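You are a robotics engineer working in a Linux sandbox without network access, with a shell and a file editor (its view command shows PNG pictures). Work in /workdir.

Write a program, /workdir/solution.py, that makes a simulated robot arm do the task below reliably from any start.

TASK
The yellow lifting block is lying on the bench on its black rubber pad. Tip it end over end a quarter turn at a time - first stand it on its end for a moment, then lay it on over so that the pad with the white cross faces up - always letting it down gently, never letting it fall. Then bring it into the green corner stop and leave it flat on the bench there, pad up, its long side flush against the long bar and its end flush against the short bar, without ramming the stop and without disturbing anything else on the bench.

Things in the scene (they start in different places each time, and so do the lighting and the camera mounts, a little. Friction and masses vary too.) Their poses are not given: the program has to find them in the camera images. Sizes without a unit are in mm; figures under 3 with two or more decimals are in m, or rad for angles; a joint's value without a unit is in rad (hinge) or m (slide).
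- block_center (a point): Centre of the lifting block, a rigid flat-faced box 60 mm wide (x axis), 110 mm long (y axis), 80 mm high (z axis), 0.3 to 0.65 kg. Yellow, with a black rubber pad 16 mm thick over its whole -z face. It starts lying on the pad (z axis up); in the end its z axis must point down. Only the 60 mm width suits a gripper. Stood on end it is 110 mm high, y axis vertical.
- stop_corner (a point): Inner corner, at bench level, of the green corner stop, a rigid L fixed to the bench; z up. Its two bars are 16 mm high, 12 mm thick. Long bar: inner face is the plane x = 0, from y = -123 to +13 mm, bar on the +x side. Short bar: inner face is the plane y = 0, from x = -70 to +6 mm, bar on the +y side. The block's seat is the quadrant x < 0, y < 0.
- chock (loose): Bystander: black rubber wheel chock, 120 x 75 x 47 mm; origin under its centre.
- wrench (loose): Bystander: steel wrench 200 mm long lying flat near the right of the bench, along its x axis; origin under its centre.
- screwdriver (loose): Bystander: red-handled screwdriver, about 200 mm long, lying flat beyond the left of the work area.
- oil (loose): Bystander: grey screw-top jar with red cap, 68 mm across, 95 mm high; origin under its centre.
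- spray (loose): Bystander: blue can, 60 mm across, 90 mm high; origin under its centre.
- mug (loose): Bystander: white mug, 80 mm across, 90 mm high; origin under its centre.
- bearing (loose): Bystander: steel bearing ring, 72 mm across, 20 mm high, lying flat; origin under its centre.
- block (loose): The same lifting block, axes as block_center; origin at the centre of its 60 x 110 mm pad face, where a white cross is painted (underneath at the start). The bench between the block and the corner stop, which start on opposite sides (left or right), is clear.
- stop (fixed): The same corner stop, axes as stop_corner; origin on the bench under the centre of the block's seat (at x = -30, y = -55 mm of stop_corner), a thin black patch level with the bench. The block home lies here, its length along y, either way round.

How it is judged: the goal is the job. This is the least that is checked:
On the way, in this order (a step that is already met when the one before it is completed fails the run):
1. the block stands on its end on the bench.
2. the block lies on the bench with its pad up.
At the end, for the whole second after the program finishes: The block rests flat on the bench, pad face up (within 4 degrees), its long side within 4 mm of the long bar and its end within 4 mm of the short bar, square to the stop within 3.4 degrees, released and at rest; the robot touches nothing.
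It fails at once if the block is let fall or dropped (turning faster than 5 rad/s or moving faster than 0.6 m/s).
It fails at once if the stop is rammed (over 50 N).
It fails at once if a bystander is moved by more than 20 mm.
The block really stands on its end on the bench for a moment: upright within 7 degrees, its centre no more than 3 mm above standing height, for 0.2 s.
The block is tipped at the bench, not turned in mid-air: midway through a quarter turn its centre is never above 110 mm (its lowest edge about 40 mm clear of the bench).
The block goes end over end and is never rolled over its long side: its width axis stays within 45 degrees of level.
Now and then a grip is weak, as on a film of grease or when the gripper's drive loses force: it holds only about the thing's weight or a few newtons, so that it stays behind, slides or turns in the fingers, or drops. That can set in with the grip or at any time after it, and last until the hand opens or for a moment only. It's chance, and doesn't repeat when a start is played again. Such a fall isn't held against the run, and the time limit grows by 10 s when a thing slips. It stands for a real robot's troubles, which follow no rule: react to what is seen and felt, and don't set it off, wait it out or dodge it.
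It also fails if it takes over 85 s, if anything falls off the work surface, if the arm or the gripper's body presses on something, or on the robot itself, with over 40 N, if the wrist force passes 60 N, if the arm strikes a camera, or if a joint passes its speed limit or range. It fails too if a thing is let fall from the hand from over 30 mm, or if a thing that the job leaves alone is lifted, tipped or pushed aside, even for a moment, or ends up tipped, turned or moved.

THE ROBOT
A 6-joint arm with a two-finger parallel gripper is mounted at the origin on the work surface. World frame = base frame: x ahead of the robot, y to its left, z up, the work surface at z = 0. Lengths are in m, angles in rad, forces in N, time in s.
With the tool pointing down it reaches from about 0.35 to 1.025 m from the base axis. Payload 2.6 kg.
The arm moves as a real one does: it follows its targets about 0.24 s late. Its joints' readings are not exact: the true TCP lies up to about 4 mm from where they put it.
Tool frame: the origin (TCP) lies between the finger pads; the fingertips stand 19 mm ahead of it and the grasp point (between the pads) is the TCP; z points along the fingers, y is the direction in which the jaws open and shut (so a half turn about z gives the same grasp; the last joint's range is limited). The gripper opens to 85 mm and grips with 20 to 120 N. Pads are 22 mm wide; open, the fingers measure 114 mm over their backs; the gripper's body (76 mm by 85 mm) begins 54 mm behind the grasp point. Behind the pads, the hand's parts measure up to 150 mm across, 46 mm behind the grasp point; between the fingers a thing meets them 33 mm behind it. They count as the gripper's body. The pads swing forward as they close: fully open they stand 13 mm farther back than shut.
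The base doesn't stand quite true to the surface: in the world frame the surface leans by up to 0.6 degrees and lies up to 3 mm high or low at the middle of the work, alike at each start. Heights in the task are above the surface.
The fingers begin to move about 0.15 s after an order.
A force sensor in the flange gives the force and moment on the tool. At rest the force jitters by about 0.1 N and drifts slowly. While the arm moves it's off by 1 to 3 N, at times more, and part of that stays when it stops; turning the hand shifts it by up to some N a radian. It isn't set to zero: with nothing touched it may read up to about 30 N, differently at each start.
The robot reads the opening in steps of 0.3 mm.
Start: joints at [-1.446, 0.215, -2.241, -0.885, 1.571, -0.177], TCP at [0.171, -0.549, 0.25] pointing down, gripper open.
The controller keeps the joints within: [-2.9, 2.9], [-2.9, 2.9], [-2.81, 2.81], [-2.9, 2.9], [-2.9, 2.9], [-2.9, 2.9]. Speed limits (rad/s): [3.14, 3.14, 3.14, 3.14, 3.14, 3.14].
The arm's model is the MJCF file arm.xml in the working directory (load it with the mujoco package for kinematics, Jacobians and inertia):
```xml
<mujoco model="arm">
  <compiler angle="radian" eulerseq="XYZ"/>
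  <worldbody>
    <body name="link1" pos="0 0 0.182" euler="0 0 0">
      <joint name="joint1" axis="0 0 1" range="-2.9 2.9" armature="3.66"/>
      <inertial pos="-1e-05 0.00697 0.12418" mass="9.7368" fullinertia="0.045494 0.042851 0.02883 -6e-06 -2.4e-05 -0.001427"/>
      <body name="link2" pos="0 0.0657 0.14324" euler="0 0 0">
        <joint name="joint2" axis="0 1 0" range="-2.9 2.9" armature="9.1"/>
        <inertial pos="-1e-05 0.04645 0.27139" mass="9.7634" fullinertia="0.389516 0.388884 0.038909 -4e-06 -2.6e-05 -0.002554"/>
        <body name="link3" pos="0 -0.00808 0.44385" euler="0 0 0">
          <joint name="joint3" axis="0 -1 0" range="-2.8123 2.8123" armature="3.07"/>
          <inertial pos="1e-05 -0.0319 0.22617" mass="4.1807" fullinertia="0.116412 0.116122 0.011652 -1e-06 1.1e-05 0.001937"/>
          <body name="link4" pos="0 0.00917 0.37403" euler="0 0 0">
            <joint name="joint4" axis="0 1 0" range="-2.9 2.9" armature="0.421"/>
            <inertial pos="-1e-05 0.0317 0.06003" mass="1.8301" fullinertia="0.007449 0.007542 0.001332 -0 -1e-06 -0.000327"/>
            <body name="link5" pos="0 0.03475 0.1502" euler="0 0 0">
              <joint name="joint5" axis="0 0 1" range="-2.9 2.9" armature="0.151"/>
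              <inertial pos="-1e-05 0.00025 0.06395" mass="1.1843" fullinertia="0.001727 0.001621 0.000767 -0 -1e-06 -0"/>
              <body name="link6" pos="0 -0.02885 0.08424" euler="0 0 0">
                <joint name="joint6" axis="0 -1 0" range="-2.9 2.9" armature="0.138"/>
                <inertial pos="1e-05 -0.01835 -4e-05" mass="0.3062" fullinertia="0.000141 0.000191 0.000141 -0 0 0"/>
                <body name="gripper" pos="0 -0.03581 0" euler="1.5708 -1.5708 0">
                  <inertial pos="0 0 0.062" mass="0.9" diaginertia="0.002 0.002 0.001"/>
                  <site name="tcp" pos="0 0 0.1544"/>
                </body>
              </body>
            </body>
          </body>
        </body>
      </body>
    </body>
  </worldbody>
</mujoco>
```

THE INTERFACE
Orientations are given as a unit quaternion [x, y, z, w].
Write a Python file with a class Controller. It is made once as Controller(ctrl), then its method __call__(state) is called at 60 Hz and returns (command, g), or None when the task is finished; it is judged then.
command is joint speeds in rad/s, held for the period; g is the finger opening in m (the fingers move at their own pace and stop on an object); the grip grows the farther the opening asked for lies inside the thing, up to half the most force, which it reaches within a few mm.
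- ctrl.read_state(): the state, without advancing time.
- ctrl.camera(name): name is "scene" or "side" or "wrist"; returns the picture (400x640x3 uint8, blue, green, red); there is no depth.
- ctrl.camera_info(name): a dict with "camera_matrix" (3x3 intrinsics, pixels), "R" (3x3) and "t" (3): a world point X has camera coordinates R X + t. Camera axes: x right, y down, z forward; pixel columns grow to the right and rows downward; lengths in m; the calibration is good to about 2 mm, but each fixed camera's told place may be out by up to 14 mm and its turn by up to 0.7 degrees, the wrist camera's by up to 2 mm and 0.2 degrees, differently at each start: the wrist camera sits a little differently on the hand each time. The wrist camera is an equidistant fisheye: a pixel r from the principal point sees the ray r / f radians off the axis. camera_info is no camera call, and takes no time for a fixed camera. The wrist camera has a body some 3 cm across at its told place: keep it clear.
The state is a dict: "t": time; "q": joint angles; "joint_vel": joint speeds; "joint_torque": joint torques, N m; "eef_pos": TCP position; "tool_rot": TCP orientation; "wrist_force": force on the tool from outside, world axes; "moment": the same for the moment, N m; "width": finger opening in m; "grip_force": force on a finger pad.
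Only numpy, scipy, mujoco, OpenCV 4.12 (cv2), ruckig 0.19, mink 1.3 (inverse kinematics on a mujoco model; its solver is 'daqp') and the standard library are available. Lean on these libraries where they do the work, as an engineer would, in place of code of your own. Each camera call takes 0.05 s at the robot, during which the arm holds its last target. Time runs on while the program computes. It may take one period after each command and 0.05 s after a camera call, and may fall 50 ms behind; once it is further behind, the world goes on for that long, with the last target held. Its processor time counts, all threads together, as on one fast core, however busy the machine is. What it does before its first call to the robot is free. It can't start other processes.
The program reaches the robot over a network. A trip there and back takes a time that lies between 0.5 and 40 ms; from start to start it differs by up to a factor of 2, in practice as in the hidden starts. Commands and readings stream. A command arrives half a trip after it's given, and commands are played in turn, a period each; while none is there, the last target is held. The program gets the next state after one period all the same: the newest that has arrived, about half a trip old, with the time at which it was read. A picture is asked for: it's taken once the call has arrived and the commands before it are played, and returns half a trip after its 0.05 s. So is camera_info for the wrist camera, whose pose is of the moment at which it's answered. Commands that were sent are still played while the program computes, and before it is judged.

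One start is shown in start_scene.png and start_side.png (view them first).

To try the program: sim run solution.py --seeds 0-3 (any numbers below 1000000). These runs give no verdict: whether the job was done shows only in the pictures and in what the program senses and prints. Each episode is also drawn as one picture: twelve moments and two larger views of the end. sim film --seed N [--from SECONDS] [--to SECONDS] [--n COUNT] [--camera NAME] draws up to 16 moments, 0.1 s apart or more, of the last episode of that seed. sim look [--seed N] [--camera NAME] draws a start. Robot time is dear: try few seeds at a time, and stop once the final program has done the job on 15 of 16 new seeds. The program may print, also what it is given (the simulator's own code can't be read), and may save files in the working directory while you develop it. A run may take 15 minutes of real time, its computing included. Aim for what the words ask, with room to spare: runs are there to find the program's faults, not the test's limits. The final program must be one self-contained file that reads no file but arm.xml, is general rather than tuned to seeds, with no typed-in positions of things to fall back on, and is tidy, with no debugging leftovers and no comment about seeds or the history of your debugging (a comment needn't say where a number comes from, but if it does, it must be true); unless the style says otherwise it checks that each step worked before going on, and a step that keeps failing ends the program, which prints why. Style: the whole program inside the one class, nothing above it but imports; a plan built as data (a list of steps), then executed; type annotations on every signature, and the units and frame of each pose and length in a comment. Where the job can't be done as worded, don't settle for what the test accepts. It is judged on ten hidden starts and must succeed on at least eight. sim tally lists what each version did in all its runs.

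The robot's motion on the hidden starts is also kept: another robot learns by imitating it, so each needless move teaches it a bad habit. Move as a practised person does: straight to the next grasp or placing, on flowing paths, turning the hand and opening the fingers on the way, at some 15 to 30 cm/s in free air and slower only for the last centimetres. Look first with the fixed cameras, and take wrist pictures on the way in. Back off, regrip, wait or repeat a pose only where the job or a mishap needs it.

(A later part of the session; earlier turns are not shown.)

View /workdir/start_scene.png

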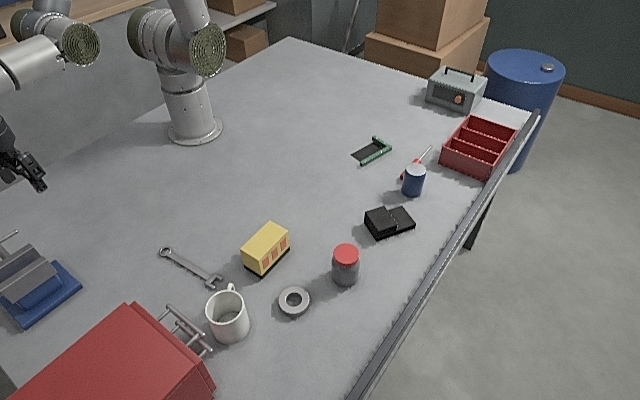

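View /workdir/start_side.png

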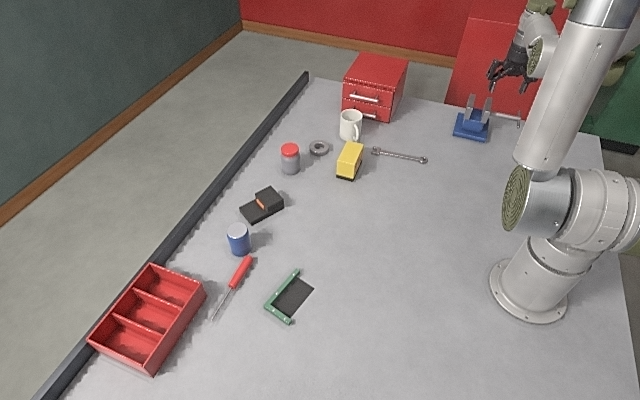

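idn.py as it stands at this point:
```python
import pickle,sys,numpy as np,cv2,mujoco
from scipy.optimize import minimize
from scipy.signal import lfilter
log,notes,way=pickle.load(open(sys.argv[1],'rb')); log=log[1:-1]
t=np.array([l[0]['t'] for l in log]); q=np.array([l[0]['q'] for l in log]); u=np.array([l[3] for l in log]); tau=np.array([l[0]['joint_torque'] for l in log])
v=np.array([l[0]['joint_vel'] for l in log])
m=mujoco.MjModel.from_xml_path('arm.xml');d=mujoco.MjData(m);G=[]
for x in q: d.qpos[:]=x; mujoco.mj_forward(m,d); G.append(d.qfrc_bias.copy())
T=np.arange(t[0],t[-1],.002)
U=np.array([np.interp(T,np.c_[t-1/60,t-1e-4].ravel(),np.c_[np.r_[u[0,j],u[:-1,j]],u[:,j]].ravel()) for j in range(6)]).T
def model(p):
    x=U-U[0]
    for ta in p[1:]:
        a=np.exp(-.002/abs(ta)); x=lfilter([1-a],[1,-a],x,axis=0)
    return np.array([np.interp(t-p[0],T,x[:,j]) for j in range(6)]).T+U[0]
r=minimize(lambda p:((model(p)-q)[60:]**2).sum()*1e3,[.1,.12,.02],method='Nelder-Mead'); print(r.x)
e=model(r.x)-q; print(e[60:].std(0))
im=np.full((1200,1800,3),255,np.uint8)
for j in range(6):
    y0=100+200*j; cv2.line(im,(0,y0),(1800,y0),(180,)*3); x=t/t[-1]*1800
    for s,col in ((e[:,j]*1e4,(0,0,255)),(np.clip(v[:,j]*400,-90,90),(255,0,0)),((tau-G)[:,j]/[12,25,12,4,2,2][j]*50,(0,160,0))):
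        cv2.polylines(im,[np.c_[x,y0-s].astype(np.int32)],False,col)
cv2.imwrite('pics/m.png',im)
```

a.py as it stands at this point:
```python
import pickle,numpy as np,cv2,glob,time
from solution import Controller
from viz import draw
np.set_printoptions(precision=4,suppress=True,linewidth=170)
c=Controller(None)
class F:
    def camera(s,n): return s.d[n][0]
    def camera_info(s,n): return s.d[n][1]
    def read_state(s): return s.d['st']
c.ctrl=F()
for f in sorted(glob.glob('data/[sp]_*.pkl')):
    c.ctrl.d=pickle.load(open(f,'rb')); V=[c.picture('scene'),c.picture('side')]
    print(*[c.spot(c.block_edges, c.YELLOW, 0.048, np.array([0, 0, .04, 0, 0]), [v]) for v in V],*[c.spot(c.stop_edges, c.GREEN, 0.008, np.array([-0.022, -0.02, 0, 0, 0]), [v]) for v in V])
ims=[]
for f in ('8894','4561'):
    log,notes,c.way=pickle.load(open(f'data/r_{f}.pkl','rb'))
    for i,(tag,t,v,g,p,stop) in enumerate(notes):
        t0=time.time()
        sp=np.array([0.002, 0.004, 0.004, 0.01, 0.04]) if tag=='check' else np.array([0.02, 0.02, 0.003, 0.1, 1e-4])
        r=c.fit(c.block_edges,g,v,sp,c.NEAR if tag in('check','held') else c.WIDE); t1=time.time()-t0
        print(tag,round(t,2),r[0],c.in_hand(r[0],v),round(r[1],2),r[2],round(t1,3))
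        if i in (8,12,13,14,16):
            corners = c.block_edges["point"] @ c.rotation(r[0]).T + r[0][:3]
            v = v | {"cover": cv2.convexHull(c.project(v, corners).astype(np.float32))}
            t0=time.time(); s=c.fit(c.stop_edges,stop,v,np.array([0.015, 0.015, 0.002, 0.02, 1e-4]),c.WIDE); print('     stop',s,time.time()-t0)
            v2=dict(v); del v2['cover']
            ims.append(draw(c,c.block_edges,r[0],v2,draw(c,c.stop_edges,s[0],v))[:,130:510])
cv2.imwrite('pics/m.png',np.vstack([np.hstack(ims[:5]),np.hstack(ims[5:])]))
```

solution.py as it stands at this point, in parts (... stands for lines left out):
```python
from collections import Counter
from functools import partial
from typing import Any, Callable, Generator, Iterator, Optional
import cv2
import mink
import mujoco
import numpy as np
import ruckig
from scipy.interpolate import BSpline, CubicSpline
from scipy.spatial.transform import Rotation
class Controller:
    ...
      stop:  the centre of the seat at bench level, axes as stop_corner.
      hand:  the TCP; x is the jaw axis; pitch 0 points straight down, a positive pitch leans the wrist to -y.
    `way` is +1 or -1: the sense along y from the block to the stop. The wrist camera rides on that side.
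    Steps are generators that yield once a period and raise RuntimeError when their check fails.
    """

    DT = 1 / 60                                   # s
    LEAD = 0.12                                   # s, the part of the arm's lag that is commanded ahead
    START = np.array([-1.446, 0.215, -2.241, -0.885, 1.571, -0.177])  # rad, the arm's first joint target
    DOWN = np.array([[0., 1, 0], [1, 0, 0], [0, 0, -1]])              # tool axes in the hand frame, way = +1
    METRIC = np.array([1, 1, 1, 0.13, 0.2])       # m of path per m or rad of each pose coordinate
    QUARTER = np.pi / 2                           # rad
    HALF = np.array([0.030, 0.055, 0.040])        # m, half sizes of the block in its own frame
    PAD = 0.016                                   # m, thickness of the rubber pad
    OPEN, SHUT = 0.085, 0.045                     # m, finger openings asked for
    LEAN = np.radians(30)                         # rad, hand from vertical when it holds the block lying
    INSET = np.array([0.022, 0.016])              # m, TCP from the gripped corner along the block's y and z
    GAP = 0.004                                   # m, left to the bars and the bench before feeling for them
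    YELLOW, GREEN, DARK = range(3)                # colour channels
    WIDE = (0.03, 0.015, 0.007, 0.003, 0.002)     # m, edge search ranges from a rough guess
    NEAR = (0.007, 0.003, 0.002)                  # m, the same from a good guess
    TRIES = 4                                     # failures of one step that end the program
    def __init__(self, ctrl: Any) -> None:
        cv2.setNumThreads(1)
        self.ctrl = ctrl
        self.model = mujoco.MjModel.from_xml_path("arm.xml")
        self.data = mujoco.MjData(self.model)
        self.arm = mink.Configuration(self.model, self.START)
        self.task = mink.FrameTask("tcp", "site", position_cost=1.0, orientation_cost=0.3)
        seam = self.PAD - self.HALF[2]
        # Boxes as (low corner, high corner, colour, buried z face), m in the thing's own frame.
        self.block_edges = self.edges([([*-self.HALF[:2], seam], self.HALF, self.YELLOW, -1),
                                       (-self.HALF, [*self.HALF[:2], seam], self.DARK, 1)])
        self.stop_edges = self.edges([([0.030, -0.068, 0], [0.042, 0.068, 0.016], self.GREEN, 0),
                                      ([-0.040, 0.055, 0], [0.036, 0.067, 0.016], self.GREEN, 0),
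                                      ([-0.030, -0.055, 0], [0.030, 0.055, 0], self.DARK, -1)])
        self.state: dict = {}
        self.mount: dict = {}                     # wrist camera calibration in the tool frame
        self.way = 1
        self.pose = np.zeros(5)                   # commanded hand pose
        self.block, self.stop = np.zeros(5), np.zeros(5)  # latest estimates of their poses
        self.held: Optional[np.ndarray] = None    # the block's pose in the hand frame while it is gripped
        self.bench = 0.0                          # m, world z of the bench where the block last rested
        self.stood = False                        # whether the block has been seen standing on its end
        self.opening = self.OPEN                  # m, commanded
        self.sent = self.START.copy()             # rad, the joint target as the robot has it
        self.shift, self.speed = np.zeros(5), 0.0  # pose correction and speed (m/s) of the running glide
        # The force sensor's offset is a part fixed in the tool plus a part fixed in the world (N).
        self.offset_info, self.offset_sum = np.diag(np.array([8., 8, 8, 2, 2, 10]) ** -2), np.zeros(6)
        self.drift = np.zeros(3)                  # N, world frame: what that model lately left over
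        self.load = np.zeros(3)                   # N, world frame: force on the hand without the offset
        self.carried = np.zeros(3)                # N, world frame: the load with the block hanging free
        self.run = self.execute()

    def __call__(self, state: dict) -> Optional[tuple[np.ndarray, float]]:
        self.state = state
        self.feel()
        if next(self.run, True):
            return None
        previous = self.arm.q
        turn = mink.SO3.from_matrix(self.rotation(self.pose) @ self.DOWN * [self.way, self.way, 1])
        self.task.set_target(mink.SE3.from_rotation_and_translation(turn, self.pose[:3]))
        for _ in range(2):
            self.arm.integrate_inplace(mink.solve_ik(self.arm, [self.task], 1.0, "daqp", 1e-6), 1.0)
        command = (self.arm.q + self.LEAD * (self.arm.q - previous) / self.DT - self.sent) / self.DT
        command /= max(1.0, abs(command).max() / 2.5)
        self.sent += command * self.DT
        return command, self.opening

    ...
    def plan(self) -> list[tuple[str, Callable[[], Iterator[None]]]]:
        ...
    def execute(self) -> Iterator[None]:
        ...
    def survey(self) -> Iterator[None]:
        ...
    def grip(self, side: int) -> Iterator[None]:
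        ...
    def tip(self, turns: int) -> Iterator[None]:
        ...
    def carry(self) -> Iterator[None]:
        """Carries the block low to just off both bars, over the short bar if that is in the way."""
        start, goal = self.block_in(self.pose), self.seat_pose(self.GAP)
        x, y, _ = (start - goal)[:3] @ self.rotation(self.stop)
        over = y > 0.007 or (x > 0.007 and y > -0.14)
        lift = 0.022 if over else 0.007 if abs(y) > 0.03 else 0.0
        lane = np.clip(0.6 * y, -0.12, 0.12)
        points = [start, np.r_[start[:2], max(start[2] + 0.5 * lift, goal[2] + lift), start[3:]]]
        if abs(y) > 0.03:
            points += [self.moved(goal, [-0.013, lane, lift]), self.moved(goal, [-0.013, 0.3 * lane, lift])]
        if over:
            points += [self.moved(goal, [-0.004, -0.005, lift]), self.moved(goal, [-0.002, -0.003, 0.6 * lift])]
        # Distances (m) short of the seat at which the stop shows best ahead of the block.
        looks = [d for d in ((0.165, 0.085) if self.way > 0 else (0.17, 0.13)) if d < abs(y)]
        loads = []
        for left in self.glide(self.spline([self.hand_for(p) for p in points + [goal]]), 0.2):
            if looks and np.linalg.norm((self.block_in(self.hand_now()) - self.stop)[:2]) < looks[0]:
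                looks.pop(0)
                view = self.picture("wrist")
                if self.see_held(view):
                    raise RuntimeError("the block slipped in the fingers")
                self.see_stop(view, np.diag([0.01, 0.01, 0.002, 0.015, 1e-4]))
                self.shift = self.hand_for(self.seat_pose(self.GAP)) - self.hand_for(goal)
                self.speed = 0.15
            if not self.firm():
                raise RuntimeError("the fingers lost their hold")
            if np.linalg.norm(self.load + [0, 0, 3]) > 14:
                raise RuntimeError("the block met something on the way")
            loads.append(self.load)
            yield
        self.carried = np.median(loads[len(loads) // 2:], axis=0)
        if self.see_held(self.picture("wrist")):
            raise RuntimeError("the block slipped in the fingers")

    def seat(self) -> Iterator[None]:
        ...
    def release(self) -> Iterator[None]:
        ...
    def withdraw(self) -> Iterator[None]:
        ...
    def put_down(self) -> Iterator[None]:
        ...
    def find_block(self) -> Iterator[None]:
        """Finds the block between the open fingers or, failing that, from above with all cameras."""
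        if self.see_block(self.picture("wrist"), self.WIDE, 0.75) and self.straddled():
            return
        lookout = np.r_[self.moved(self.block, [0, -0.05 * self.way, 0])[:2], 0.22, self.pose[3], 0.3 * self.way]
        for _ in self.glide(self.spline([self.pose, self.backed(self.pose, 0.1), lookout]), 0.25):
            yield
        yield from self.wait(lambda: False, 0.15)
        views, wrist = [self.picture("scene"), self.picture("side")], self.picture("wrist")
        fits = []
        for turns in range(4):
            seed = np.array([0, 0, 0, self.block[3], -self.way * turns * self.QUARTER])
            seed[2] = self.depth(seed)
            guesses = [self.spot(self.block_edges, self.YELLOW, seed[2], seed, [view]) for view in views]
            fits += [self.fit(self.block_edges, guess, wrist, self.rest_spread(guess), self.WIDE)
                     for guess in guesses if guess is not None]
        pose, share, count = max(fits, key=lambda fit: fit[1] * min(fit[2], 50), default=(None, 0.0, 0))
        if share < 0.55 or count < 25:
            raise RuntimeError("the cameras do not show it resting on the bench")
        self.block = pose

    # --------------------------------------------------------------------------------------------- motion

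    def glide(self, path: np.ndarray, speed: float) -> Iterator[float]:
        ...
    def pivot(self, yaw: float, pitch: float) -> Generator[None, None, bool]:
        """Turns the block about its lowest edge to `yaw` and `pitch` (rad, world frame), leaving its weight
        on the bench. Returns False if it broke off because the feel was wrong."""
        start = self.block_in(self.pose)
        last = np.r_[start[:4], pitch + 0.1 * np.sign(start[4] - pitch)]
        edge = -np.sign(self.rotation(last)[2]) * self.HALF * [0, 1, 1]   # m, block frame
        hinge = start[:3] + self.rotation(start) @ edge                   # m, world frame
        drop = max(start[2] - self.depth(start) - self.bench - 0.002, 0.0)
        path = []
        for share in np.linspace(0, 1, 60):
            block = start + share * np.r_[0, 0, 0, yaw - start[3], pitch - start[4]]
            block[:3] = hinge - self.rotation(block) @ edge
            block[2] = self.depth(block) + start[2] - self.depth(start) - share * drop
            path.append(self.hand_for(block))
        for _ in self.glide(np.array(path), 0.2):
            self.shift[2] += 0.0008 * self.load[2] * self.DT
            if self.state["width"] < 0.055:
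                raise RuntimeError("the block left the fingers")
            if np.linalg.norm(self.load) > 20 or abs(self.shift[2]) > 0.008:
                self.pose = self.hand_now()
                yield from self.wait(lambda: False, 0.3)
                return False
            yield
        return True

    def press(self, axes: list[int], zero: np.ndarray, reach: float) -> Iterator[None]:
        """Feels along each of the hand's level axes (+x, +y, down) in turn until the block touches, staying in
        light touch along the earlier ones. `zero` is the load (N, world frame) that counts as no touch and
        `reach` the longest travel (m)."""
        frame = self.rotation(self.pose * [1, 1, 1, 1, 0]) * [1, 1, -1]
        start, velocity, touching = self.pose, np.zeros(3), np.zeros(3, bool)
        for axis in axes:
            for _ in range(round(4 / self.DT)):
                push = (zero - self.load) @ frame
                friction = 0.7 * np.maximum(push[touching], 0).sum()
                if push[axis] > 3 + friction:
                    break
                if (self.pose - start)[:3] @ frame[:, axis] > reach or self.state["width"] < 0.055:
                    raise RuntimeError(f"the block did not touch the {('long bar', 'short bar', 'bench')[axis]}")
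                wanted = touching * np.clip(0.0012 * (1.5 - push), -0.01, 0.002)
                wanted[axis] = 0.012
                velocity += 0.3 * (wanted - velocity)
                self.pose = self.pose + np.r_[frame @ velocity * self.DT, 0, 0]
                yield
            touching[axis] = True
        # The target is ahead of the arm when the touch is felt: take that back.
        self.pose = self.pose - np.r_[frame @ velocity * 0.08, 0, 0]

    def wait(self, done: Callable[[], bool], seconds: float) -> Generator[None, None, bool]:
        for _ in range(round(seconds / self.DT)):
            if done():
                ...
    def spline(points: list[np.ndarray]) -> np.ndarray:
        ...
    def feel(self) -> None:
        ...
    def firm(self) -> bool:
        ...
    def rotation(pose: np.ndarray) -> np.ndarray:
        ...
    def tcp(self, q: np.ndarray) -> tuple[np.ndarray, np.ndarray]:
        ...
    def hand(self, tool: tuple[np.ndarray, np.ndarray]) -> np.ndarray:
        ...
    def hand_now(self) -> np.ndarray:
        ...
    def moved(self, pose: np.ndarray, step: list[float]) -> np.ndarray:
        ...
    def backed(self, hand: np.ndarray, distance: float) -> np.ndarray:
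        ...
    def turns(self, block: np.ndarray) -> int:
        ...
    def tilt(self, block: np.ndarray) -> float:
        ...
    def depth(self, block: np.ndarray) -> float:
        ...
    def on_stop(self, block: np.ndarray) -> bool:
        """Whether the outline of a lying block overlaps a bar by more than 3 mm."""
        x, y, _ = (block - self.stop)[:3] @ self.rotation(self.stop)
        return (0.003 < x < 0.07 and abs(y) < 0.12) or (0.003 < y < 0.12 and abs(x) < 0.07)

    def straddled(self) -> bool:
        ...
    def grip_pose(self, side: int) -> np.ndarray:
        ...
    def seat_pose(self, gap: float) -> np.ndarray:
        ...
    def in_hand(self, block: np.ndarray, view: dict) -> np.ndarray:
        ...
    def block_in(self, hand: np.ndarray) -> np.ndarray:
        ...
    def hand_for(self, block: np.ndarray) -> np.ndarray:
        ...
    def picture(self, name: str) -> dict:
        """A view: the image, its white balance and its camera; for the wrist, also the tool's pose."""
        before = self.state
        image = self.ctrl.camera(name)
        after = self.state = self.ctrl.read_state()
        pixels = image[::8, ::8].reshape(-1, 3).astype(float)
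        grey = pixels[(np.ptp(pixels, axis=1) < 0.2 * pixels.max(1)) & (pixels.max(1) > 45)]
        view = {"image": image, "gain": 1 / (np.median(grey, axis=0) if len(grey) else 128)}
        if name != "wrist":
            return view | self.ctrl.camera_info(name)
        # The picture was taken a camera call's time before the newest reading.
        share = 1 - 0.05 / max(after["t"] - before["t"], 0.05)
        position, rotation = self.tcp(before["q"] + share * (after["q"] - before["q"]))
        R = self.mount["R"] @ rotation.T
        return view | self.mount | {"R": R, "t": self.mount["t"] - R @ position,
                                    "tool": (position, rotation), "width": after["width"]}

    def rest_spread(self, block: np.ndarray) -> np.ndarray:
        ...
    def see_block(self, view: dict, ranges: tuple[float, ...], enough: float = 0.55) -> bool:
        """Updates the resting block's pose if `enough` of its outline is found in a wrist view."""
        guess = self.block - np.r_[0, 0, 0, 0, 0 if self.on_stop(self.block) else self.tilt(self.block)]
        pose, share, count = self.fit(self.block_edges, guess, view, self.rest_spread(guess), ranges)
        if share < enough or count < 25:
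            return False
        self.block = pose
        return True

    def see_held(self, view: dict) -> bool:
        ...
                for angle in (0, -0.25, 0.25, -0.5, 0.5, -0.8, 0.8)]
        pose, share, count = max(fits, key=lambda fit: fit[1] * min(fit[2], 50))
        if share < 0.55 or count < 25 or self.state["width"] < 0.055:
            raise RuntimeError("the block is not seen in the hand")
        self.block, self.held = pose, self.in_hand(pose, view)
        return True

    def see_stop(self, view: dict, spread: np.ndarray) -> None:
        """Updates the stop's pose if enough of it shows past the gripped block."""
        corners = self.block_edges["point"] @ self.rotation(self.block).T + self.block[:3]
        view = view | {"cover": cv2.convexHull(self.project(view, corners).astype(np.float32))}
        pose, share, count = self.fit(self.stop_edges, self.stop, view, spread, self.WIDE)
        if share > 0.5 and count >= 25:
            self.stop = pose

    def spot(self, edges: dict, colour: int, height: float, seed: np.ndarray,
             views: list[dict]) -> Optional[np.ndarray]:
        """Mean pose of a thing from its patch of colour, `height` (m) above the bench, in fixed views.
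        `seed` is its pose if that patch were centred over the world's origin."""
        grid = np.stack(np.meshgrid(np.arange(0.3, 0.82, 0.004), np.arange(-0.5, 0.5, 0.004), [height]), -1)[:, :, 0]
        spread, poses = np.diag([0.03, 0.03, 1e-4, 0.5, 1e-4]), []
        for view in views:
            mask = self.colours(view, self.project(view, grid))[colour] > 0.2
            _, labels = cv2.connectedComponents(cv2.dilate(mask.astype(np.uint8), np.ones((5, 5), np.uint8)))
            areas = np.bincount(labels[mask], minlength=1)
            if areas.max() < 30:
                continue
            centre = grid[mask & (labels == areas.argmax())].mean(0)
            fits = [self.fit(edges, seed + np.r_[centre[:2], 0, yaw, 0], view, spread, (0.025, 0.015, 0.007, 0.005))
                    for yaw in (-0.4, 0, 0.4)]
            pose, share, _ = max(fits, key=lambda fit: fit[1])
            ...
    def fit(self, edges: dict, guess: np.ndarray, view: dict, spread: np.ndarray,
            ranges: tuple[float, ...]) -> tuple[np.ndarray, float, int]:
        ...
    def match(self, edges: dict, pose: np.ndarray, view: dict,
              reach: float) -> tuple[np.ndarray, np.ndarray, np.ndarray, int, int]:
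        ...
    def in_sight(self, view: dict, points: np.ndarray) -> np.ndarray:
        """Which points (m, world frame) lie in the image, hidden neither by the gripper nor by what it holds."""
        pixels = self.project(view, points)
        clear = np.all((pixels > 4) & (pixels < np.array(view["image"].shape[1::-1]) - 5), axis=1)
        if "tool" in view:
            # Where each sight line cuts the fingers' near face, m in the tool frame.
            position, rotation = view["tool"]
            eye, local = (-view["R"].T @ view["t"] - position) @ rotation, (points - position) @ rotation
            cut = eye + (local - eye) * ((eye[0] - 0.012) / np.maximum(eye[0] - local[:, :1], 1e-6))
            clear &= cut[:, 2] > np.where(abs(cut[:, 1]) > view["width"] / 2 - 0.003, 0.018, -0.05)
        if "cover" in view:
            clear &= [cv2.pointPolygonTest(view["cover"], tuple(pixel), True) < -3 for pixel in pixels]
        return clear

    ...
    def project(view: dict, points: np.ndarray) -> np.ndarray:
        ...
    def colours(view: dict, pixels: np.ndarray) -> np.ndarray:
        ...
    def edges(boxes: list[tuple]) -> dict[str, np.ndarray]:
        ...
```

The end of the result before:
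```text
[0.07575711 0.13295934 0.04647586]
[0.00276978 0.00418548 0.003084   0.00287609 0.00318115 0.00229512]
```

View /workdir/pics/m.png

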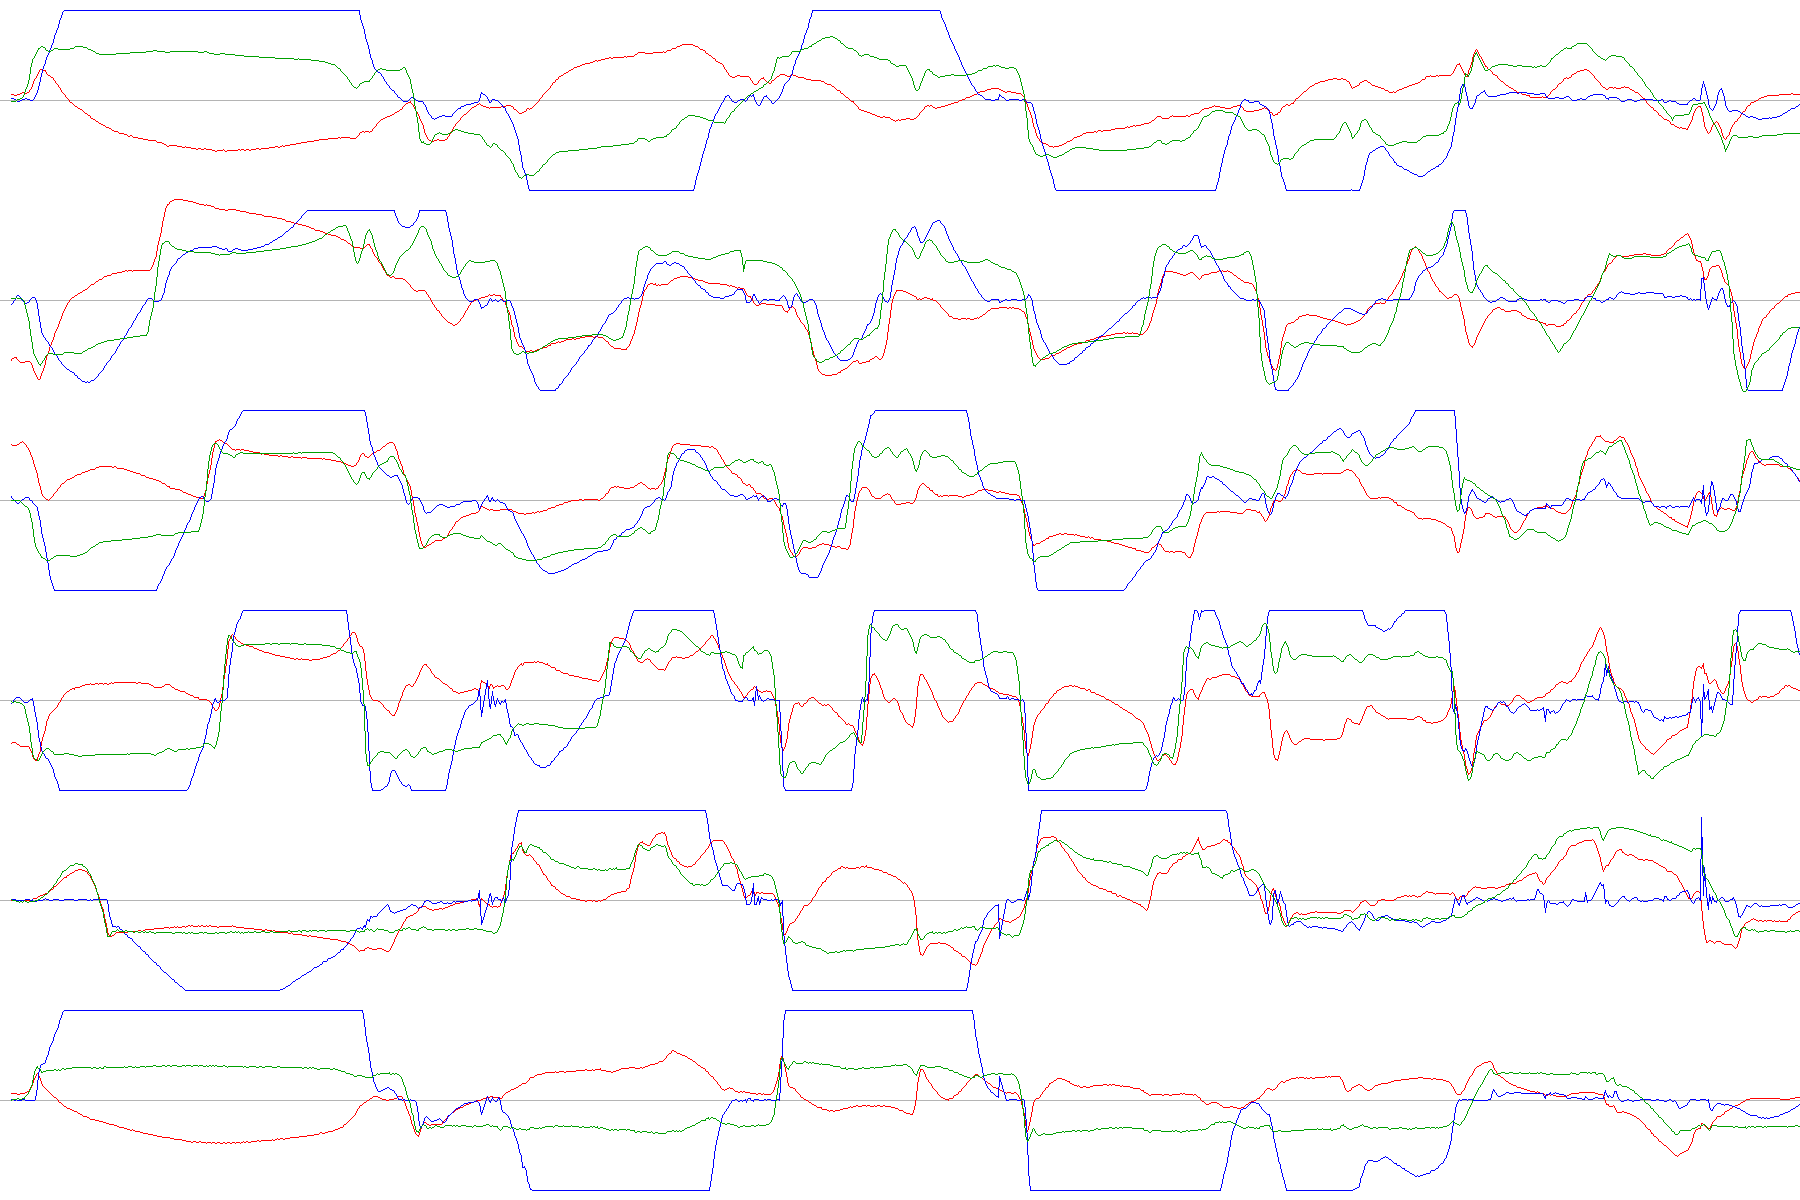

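```bash
cd /workdir; cat > idn2.py <<'E'
exec(open('idn.py').read().split("r=minimize")[0])
np.set_printoptions(precision=4,suppress=True,linewidth=170)
ok=(t>1.)&(t<15)
def hp(s,Ti):
    a=np.exp(-.002/Ti); return s-lfilter([1-a],[1,-a],s)
V=np.array([np.interp(T,t,v[:,j]) for j in range(6)]).T
Q=np.array([np.interp(T,t,q[:,j]) for j in range(6)]).T
TG=np.array([np.interp(T,t,(tau-G)[:,j]) for j in range(6)]).T
for j in range(6):
    def res(p,show=False):
        e=(model([p[0],p[1],p[2]])-q)[:,j]
        A=np.interp(t,T,hp(TG[:,j],abs(p[3])))[:,None]
        x=np.linalg.lstsq(A[ok],e[ok],rcond=None)[0]; r=(e-A@x)[ok]
        if show: print(j,p,'kp',1/x,'fric',np.median(abs((tau-G)[ok&(abs(v[:,j])>.03),j])),'delta',x*np.median(abs((tau-G)[ok&(abs(v[:,j])>.03),j])),'res',r.std(),e[ok].std())
        return (r**2).sum()*1e4
    r=minimize(res,[.08,.13,.04,1.],method='Nelder-Mead'); res(r.x,True)
E
python idn2.py data/r_a813.pkl;python idn2.py data/r_a5dc.pkl
```

```text
0 [0.0502 0.0994 0.0994 1.1847] kp [3460.0311] fric 10.444618811653507 delta [0.003] res 0.0016576873425501217 0.0025436319941098628
1 [0.0726 0.1169 0.0685 3.0426] kp [6981.6208] fric 23.215777222798046 delta [0.0033] res 0.002623520899863012 0.004096182189852059
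2 [0.0566 0.1474 0.052  1.0458] kp [3433.9984] fric 10.321749569393841 delta [0.003] res 0.0022227495535234202 0.0032288583660210284
3 [0.049  0.1233 0.0781 1.5363] kp [1215.9359] fric 4.091861338193846 delta [0.0034] res 0.002206131715713388 0.00367134883172268
4 [0.0451 0.0668 0.1391 6.2457] kp [308.9044] fric 1.2913268189842957 delta [0.0042] res 0.0013575136778763886 0.004606558782281235
5 [0.0507 0.1321 0.0675 0.7253] kp [477.3823] fric 1.2302896966756738 delta [0.0026] res 0.0010549871283607006 0.0017803171476534249
0 [0.055  0.1104 0.0855 1.2749] kp [3393.6756] fric 9.19040116333455 delta [0.0027] res 0.001538592744675547 0.002332382488189325
1 [0.0475 0.1018 0.1018 1.3447] kp [6424.2827] fric 25.455461320730475 delta [0.004] res 0.0015082532136452586 0.0036759535154402534
2 [0.0681 0.1489 0.0444 0.4521] kp [4241.4445] fric 9.064136912291524 delta [0.0021] res 0.0019903632956889254 0.002523518800786471
3 [0.0533 0.14   0.0587 0.8817] kp [1043.2497] fric 4.319536123375135 delta [0.0041] res 0.0018810879392191634 0.003578971851683123
4 [0.0613 0.0378 0.152  3.4288] kp [301.246] fric 1.3711697136603676 delta [0.0046] res 0.001509657595203683 0.0042739902797612195
5 [0.0472 0.1161 0.0851 1.6469] kp [519.0133] fric 1.2094053993350307 delta [0.0023] res 0.001252036185701864 0.0020738378988767766
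```

```bash
cd /workdir; cat > ed.py <<'E'
s=open('solution.py').read()
def rep(a,b):
    global s
    assert s.count(a)==1,(a,s.count(a)); s=s.replace(a,b)
def between(a,b,new):
    global s
    i=s.index(a); j=s.index(b,i); s=s[:i]+new+s[j:]
def save(): open('solution.py','w').write(s)
E
python - <<'E'
from ed import *
rep('''    START = ''','''    STICTION = 0.003                              # rad, servo error that a joint needs to break loose
    START = ''')
rep('''        self.sent = self.START.copy() ''','''        self.sense, self.absorbed = np.zeros(6), np.zeros(6)  # each joint's last direction, and its slow mean
        self.aim = self.START.copy()              # rad, the joint angles wanted, with the stiction allowance
        self.sent = self.START.copy() ''')
rep('''        command = (self.arm.q + self.LEAD * (self.arm.q - previous) / self.DT - self.sent) / self.DT
''','''        # A joint that reverses sticks until the servo's integrator catches up: push it through that.
        self.sense = np.clip(self.sense + (self.arm.q - previous) / 0.0008, -1, 1)
        self.absorbed += (self.sense - self.absorbed) * self.DT / 1.2
        step = 0.5 * (self.arm.q + self.STICTION * (self.sense - self.absorbed) - self.aim)
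        self.aim += step
        command = (self.aim + self.LEAD * step / self.DT - self.sent) / self.DT
''')
rep("LEAD = 0.12 ","LEAD = 0.13 ")
rep("0.018, -0.05)","0.018, -0.056)")
rep('''            clear &= [cv2.pointPolygonTest(view["cover"], tuple(pixel), True) < -3 for pixel in pixels]
''','''            column, row = (pixels * clear[:, None]).astype(int).T
            clear &= (view["cover"][row, column] == 0) | (points[:, 2] > 0.03)
''')
rep("hidden neither by the gripper nor by what it holds.","hidden neither by the gripper nor by the view's cover.")
between("    def see_stop","    def spot",'''    def see_stop(self, view: dict, spread: np.ndarray) -> None:
        """Updates the stop's pose if enough of it shows past the gripped block."""
        view = self.covered(view, self.block, self.block_edges["point"])
        # Few edges fix it lengthwise and its bolt heads can pass for them, so start from several places.
        fits = [self.fit(self.stop_edges, self.moved(self.stop, [0, along, 0]), view, spread, self.WIDE[1:])
                for along in (0, -0.012, 0.012)]
        pose, share, count = max(fits, key=lambda fit: fit[1] * min(fit[2], 50))
        if share > 0.5 and count >= 30:
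            self.stop = pose

    def covered(self, view: dict, pose: np.ndarray, *parts: np.ndarray) -> dict:
        """The view with a mask of where convex parts (points, m, in the frame of `pose`) may hide low things."""
        cover = np.zeros(view["image"].shape[:2], np.uint8)
        for part in parts:
            pixels = self.project(view, part @ self.rotation(pose).T + pose[:3])
            cv2.fillConvexPoly(cover, cv2.convexHull(pixels.astype(np.int32)), 1)
        return view | {"cover": cv2.dilate(cover, np.ones((9, 9), np.uint8))}

''')
between("        self.stop_edges =","        self.state:",'''        bars = [([0.030, -0.068, 0], [0.042, 0.068, 0.016], self.GREEN, 0),
                ([-0.040, 0.055, 0], [0.036, 0.067, 0.016], self.GREEN, 0)]
        self.stop_edges = self.edges(bars + [([-0.030, -0.055, 0], [0.030, 0.055, 0], self.DARK, -1)])
        self.bars = [self.edges([bar])["point"] for bar in bars]
''')
rep('''        return view | self.mount | {"R": R, "t": self.mount["t"] - R @ position,
                                    "tool": (position, rotation), "width": after["width"]}
''','''        view |= self.mount | {"R": R, "t": self.mount["t"] - R @ position,
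                              "tool": (position, rotation), "width": after["width"]}
        near_stop = np.linalg.norm((position - self.stop[:3])[:2]) < 0.2
        return self.covered(view, self.stop, *self.bars) if near_stop else view
''')
rep("(0.165, 0.085) if self.way > 0 else (0.17, 0.13)","(0.145, 0.072) if self.way > 0 else (0.165, 0.125)")
rep("by more than 3 mm","by more than 5 mm")
rep("(0.003 < x < 0.07 and abs(y) < 0.12) or (0.003 < y < 0.12","(0.005 < x < 0.07 and abs(y) < 0.12) or (0.005 < y < 0.12")
rep("self.bench - 0.002, 0.0)","self.bench - 0.004, 0.0)")
rep('''start[2] - self.depth(start) - share * drop
''','''start[2] - self.depth(start) - share * drop + 0.002 * np.tanh(15 * share)
''')
rep("0.0008 * self.load[2] * self.DT","0.0007 * (self.load[2] + 1) * self.DT")
between("        start, velocity, touching","    def wait",'''        start, velocity, touching = self.pose, np.zeros(3), np.zeros(3, bool)
        for axis in axes:
            for _ in range(round(5 / self.DT)):
                push = (zero - self.load) @ frame
                if push[axis] > 2.5 + 0.7 * np.maximum(push[touching], 0).sum():
                    break
                if (self.pose - start)[:3] @ frame[:, axis] > reach or self.state["width"] < 0.055:
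                    raise RuntimeError(f"the block did not touch the {('long bar', 'short bar', 'bench')[axis]}")
                wanted = touching * np.clip(0.0008 * (2 - push), -0.005, 0.002)
                wanted[axis] = 0.01
                velocity += 0.25 * (wanted - velocity)
                self.pose = self.pose + np.r_[frame @ velocity * self.DT, 0, 0]
                yield
            # The target is ahead of the arm when the touch is felt: take that back.
            touching[axis], velocity[axis] = True, -2 * velocity[axis]
        while np.linalg.norm(velocity) > 0.004:
            velocity *= 0.75
            self.pose = self.pose + np.r_[frame @ velocity * self.DT, 0, 0]
            yield

''')
between("        lookout =","        for _ in self.glide(self.spline([self.pose, self.backed(self.pose, 0.1)",'''        # From aslant, the long side shows where the pad is.
        lookout = np.r_[self.moved(self.block, [-0.11, -0.08 * self.way, 0])[:2], 0.2, self.pose[3], 0.3 * self.way]
        clear = self.backed(self.pose, max(0.2 - self.pose[2], 0.0))
''')
rep("self.backed(self.pose, 0.1), lookout]","clear, clear, lookout]")
rep('''        if share < 0.55 or count < 25:
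            raise RuntimeError("the cameras do not show it resting on the bench")
        self.block = pose
''','''        if fits:
            self.block = pose
        if share < 0.55 or count < 25:
            raise RuntimeError("the cameras do not show it resting on the bench")
''')
save()
E
cat > a.py <<'E'
import pickle,numpy as np,cv2,glob,time
from solution import Controller
np.set_printoptions(precision=4,suppress=True,linewidth=170)
c=Controller(None)
for f in ('a5dc','a813'):
    log,notes,c.way=pickle.load(open(f'data/r_{f}.pkl','rb'))
    for i,(tag,t,v,g,p,stop) in enumerate(notes):
        c.block=p.copy(); c.stop=stop.copy()
        if t>18.8: continue
        if tag=='stop':
          for dy in (-.012,0,.012):
            c.stop=np.array([.5843,.2845+dy,0,.14,0]) if f=='a5dc' else np.array([.57,-.2105+dy,0,-.06,0])
            t0=time.time(); c.see_stop(v,np.diag([0.01, 0.01, 0.002, 0.015, 1e-4])); print('    stop',round(t,2),c.stop,round(time.time()-t0,3))
        if tag=='block':
            r=c.fit(c.block_edges,p,v,c.rest_spread(p*[1,0,1,1,1]),c.NEAR); print(round(t,2),r,r[0]-p); c.held=c.in_hand(r[0],v)
        else:
            if t>18: c.stop=np.array([.5843,.2845,0.002,.15,0]); v=c.covered(v,c.stop,*c.bars)
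            h=c.held.copy(); F=[]; c.fit=lambda *a:(F.append(Controller.fit(c,*a)),F[-1])[1]
            print(round(t,2),'held',c.see_held(v),c.in_hand(F[0][0],v)-h,F[0][1:],c.held-h); del c.fit
E
python a.py; . ./mk.sh; mk 1 []; sim run dev.py --seeds 0
```

```text
2.48 (array([ 0.5713, -0.2754,  0.04  , -0.267 , -0.    ]), 0.8067226890756303, 96) [ 0.     -0.     -0.      0.0015 -0.    ]
2.84 (array([ 0.5719, -0.2761,  0.0404, -0.2747, -0.    ]), 1.0, 66) [ 0.      0.      0.      0.0001 -0.    ]
3.88 (array([ 0.5728, -0.2758,  0.0385, -0.2665, -0.    ]), 0.9655172413793104, 56) [-0.      0.0002 -0.0003 -0.0024 -0.    ]
6.39 held False [ 0.0001  0.0005 -0.0007  0.     -0.0017] (0.9827586206896551, 57) [0. 0. 0. 0. 0.]
8.19 (array([ 0.5879, -0.1797,  0.0542,  0.0139, -1.5708]), 1.0, 64) [-0.0001  0.0001 -0.0004  0.0008  0.    ]
    stop 9.16 [ 0.5825  0.2827  0.0011  0.1427 -0.    ] 0.011
    stop 9.16 [ 0.5822  0.2856  0.0004  0.142  -0.    ] 0.009
    stop 9.16 [ 0.5819  0.2883 -0.0004  0.1422  0.    ] 0.009
seed 0: ran (44.73 s, 0.69 s of it while the program computed)
  peaks (forces smoothed over 0.04 s; joint_speed as a share of its limit): {'wrist_N': 22.75, 'joint_speed': 0.55}
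  printed:
    2.42 grip1 block True [ 0.5714 -0.275   0.0396 -0.2682 -0.    ] [ 0.0111 -0.0112 -0.0004  0.0243  0.    ] 0.80 97
    2.79 grip1 block True [ 0.5718 -0.2762  0.0404 -0.2736 -0.    ] [ 0.0004 -0.0011  0.0008 -0.0054 -0.    ] 1.00 68
    3.83 grip1 block True [ 0.5723 -0.2756  0.0386 -0.2731 -0.    ] [ 0.0005  0.0005 -0.0018  0.0005 -0.    ] 0.97 56
    6.29 tip1 held False [ 0.5901 -0.18    0.0575  0.003  -1.5653] [0.0001 0.0001 0.0006 0.     0.0132] 0.78 46 shift -0.0002
    6.29 tip1 press [2] [0. 0. 0.] [2.3992 0.8196 5.6753]
    8.09 grip2 block True [ 0.5904 -0.1818  0.0544  0.0183 -1.5708] [ 0.0003 -0.0018 -0.0031  0.0153 -0.0055] 0.98 63
    9.06 grip2 block True [ 0.5903 -0.1819  0.0531  0.0146 -1.5708] [-0.0001 -0.0001 -0.0013 -0.0037  0.    ] 0.85 55
    9.06 grip2 stop [ 0.5819  0.2885 -0.0001  0.1283  0.    ] [ 0.0076 -0.008  -0.0004  0.0122  0.    ] 0.70 121
    11.48 tip2 held False [ 0.5913 -0.0854  0.0433  0.0248 -3.1313] [ 0.0004  0.0001 -0.0007  0.      0.0084] 0.92 60 shift 0.0043
    11.48 tip2 press [2] [0. 0. 0.] [-0.445   2.2389  3.4944]
    13.12 carry1 held False [ 0.576   0.1461  0.0503  0.1114 -3.1443] [ 0.0004  0.0005 -0.001   0.      0.0174] 0.92 60 shift 0.0000
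    13.12 carry1 stop [ 0.5838  0.2846  0.0025  0.1413 -0.    ] [-0.0004  0.0173  0.0011  0.0051 -0.    ] 0.59 26
    13.55 carry1 held False [ 0.5754  0.2144  0.0528  0.1382 -3.1423] [ 0.0009  0.0011 -0.0008  0.      0.026 ] 0.86 56 shift 0.0027
    13.55 carry1 stop [ 0.5807  0.3065  0.0035  0.1494 -0.    ] [-0.0031  0.0219  0.001   0.0081  0.    ] 0.78 68
    14.1 s: could not carry the block to the stop: the block met something on the way
    14.43 put_down1 held True [ 0.5762  0.2843  0.0581  0.1507 -3.3541] [ 0.0004 -0.0093  0.0082  0.     -0.2034] 0.36 24 shift 0.0037
    15.65 put_down1 held True [ 0.5824  0.2713  0.0455  0.1497 -3.1015] [ 0.0008  0.0013 -0.0039  0.      0.0402] 0.26 13 shift 0.0019
    16.78 put_down1 press [2] [ 0.      0.     -0.0012] [-8.7363 -0.4846 12.5474]
    17.17 put_down1 block False [ 0.579   0.2697  0.0441  0.1518 -3.1416] [-0.0033 -0.0017 -0.0014  0.0021 -0.0401] 0.72 59
    19.4 s: could not find the block again: the cameras do not show it resting on the bench
    19.85 put_down2 block False [ 0.5779  0.2808  0.0355  0.144  -3.1416] [ 0.0002  0.0007 -0.0014 -0.001   0.    ] 0.45 75
    21.94 grip3 block True [ 0.5791  0.2686  0.0405  0.1465 -3.1416] [ 0.0006 -0.0019  0.0005 -0.0018  0.    ] 0.74 90
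    22.29 grip3 block True [ 0.578   0.2676  0.0416  0.1489 -3.1416] [-0.0011 -0.001   0.0011  0.0024  0.    ] 0.77 94
    23.32 grip3 block True [ 0.5806  0.271   0.0446  0.1747 -3.1416] [0.0026 0.0035 0.0031 0.0259 0.    ] 0.74 46
    23.8 s: could not carry the block to the stop: the block met something on the way
    24.16 put_down3 held True [ 0.5767  0.2891  0.0634  0.1517 -3.3495] [-0.0016 -0.0066  0.0139  0.     -0.2031] 0.17 18 shift 0.0000
    25.31 put_down3 held False [ 0.583   0.278   0.0576  0.1532 -3.1383] [-0.0002  0.0017 -0.0008  0.      0.0264] 0.72 41 shift 0.0021
    25.31 put_down3 press [2] [0. 0. 0.] [0.3115 4.3686 3.0419]
    25.69 put_down3 block False [ 0.5856  0.279   0.0507  0.183  -3.1416] [ 0.0027  0.001  -0.0069  0.0298 -0.0033] 0.66 50
    27.9 s: could not find the block again: the cameras do not show it resting on the bench
    28.33 put_down4 block False [ 0.5823  0.2745  0.0384  0.1615 -3.1416] [ 0.001  -0.0086  0.001   0.0097  0.    ] 0.70 99
    30.32 grip4 block True [ 0.5827  0.2721  0.0397  0.156  -3.1416] [ 0.0006 -0.0021 -0.0001 -0.0038 -0.    ] 0.89 103
    30.67 grip4 block True [ 0.5816  0.2712  0.0411  0.1587 -3.1416] [-0.0011 -0.0009  0.0014  0.0026  0.    ] 0.74 89
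    31.70 grip4 block True [ 0.5834  0.275   0.0446  0.1653 -3.1416] [0.0018 0.0038 0.0035 0.0066 0.    ] 0.76 44
    32.2 s: could not carry the block to the stop: the block met something on the way
    32.52 put_down5 held True [ 0.5787  0.289   0.0628  0.1522 -3.3549] [-0.0009 -0.0069  0.0135  0.     -0.2081] 0.13 14 shift 0.0000
    33.67 put_down5 held False [ 0.5848  0.2774  0.0575  0.1535 -3.1391] [-0.0003  0.0018 -0.0009  0.      0.0322] 0.71 40 shift 0.0022
    33.67 put_down5 press [2] [0. 0. 0.] [0.1191 4.3665 3.5785]
    34.05 put_down5 block False [ 0.5868  0.2765  0.0473  0.2064 -3.1416] [ 0.002  -0.0009 -0.0102  0.0529 -0.0024] 0.63 49
    36.3 s: could not find the block again: the cameras do not show it resting on the bench
    36.70 put_down6 block False [ 0.5836  0.2831  0.0358  0.1571 -3.1416] [ 0.0005 -0.0001 -0.0016  0.0037  0.    ] 0.46 77
    38.69 grip5 block True [ 0.5844  0.2731  0.0401  0.1557 -3.1416] [ 0.0005 -0.0016  0.0005 -0.0033 -0.    ] 0.82 95
    39.06 grip5 block True [ 0.5834  0.2722  0.0416  0.1555 -3.1416] [-0.001  -0.0009  0.0015 -0.0001  0.    ] 0.72 84
    40.08 grip5 block True [ 0.5854  0.275   0.0442  0.1669 -3.1416] [ 0.002   0.0028  0.0027  0.0113 -0.    ] 0.78 45
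    40.5 s: could not carry the block to the stop: the block met something on the way
    giving up: 'carry the block to the stop' failed 4 times
    40.89 put_down7 held True [ 0.5808  0.2862  0.0593  0.1509 -3.3277] [-0.0005 -0.0073  0.0087  0.     -0.1814] 0.17 18 shift 0.0000
    42.06 put_down7 held True [ 0.5855  0.2737  0.0457  0.1507 -3.058 ] [-0.0001  0.002  -0.0084  0.      0.0836] 0.92 55 shift 0.0010
    42.94 put_down7 press [2] [0. 0. 0.] [-2.8839 -4.0189  7.2302]
    data/r_f988.pkl
seed 0 drawn, picture: /workdir/pics/film_27_0.png
1 run
Traceback (most recent call last):
  File "/workdir/a.py", line 19, in <module>
    print(round(t,2),'held',c.see_held(v),c.in_hand(F[0][0],v)-h,F[0][1:],c.held-h); del c.fit
                            ~~~~~~~~~~^^^
  File "/workdir/solution.py", line 549, in see_held
    if share < 0.55 or count < 25 or self.state["width"] < 0.055:
                                     ~~~~~~~~~~^^^^^^^^^
KeyError: 'width'
```

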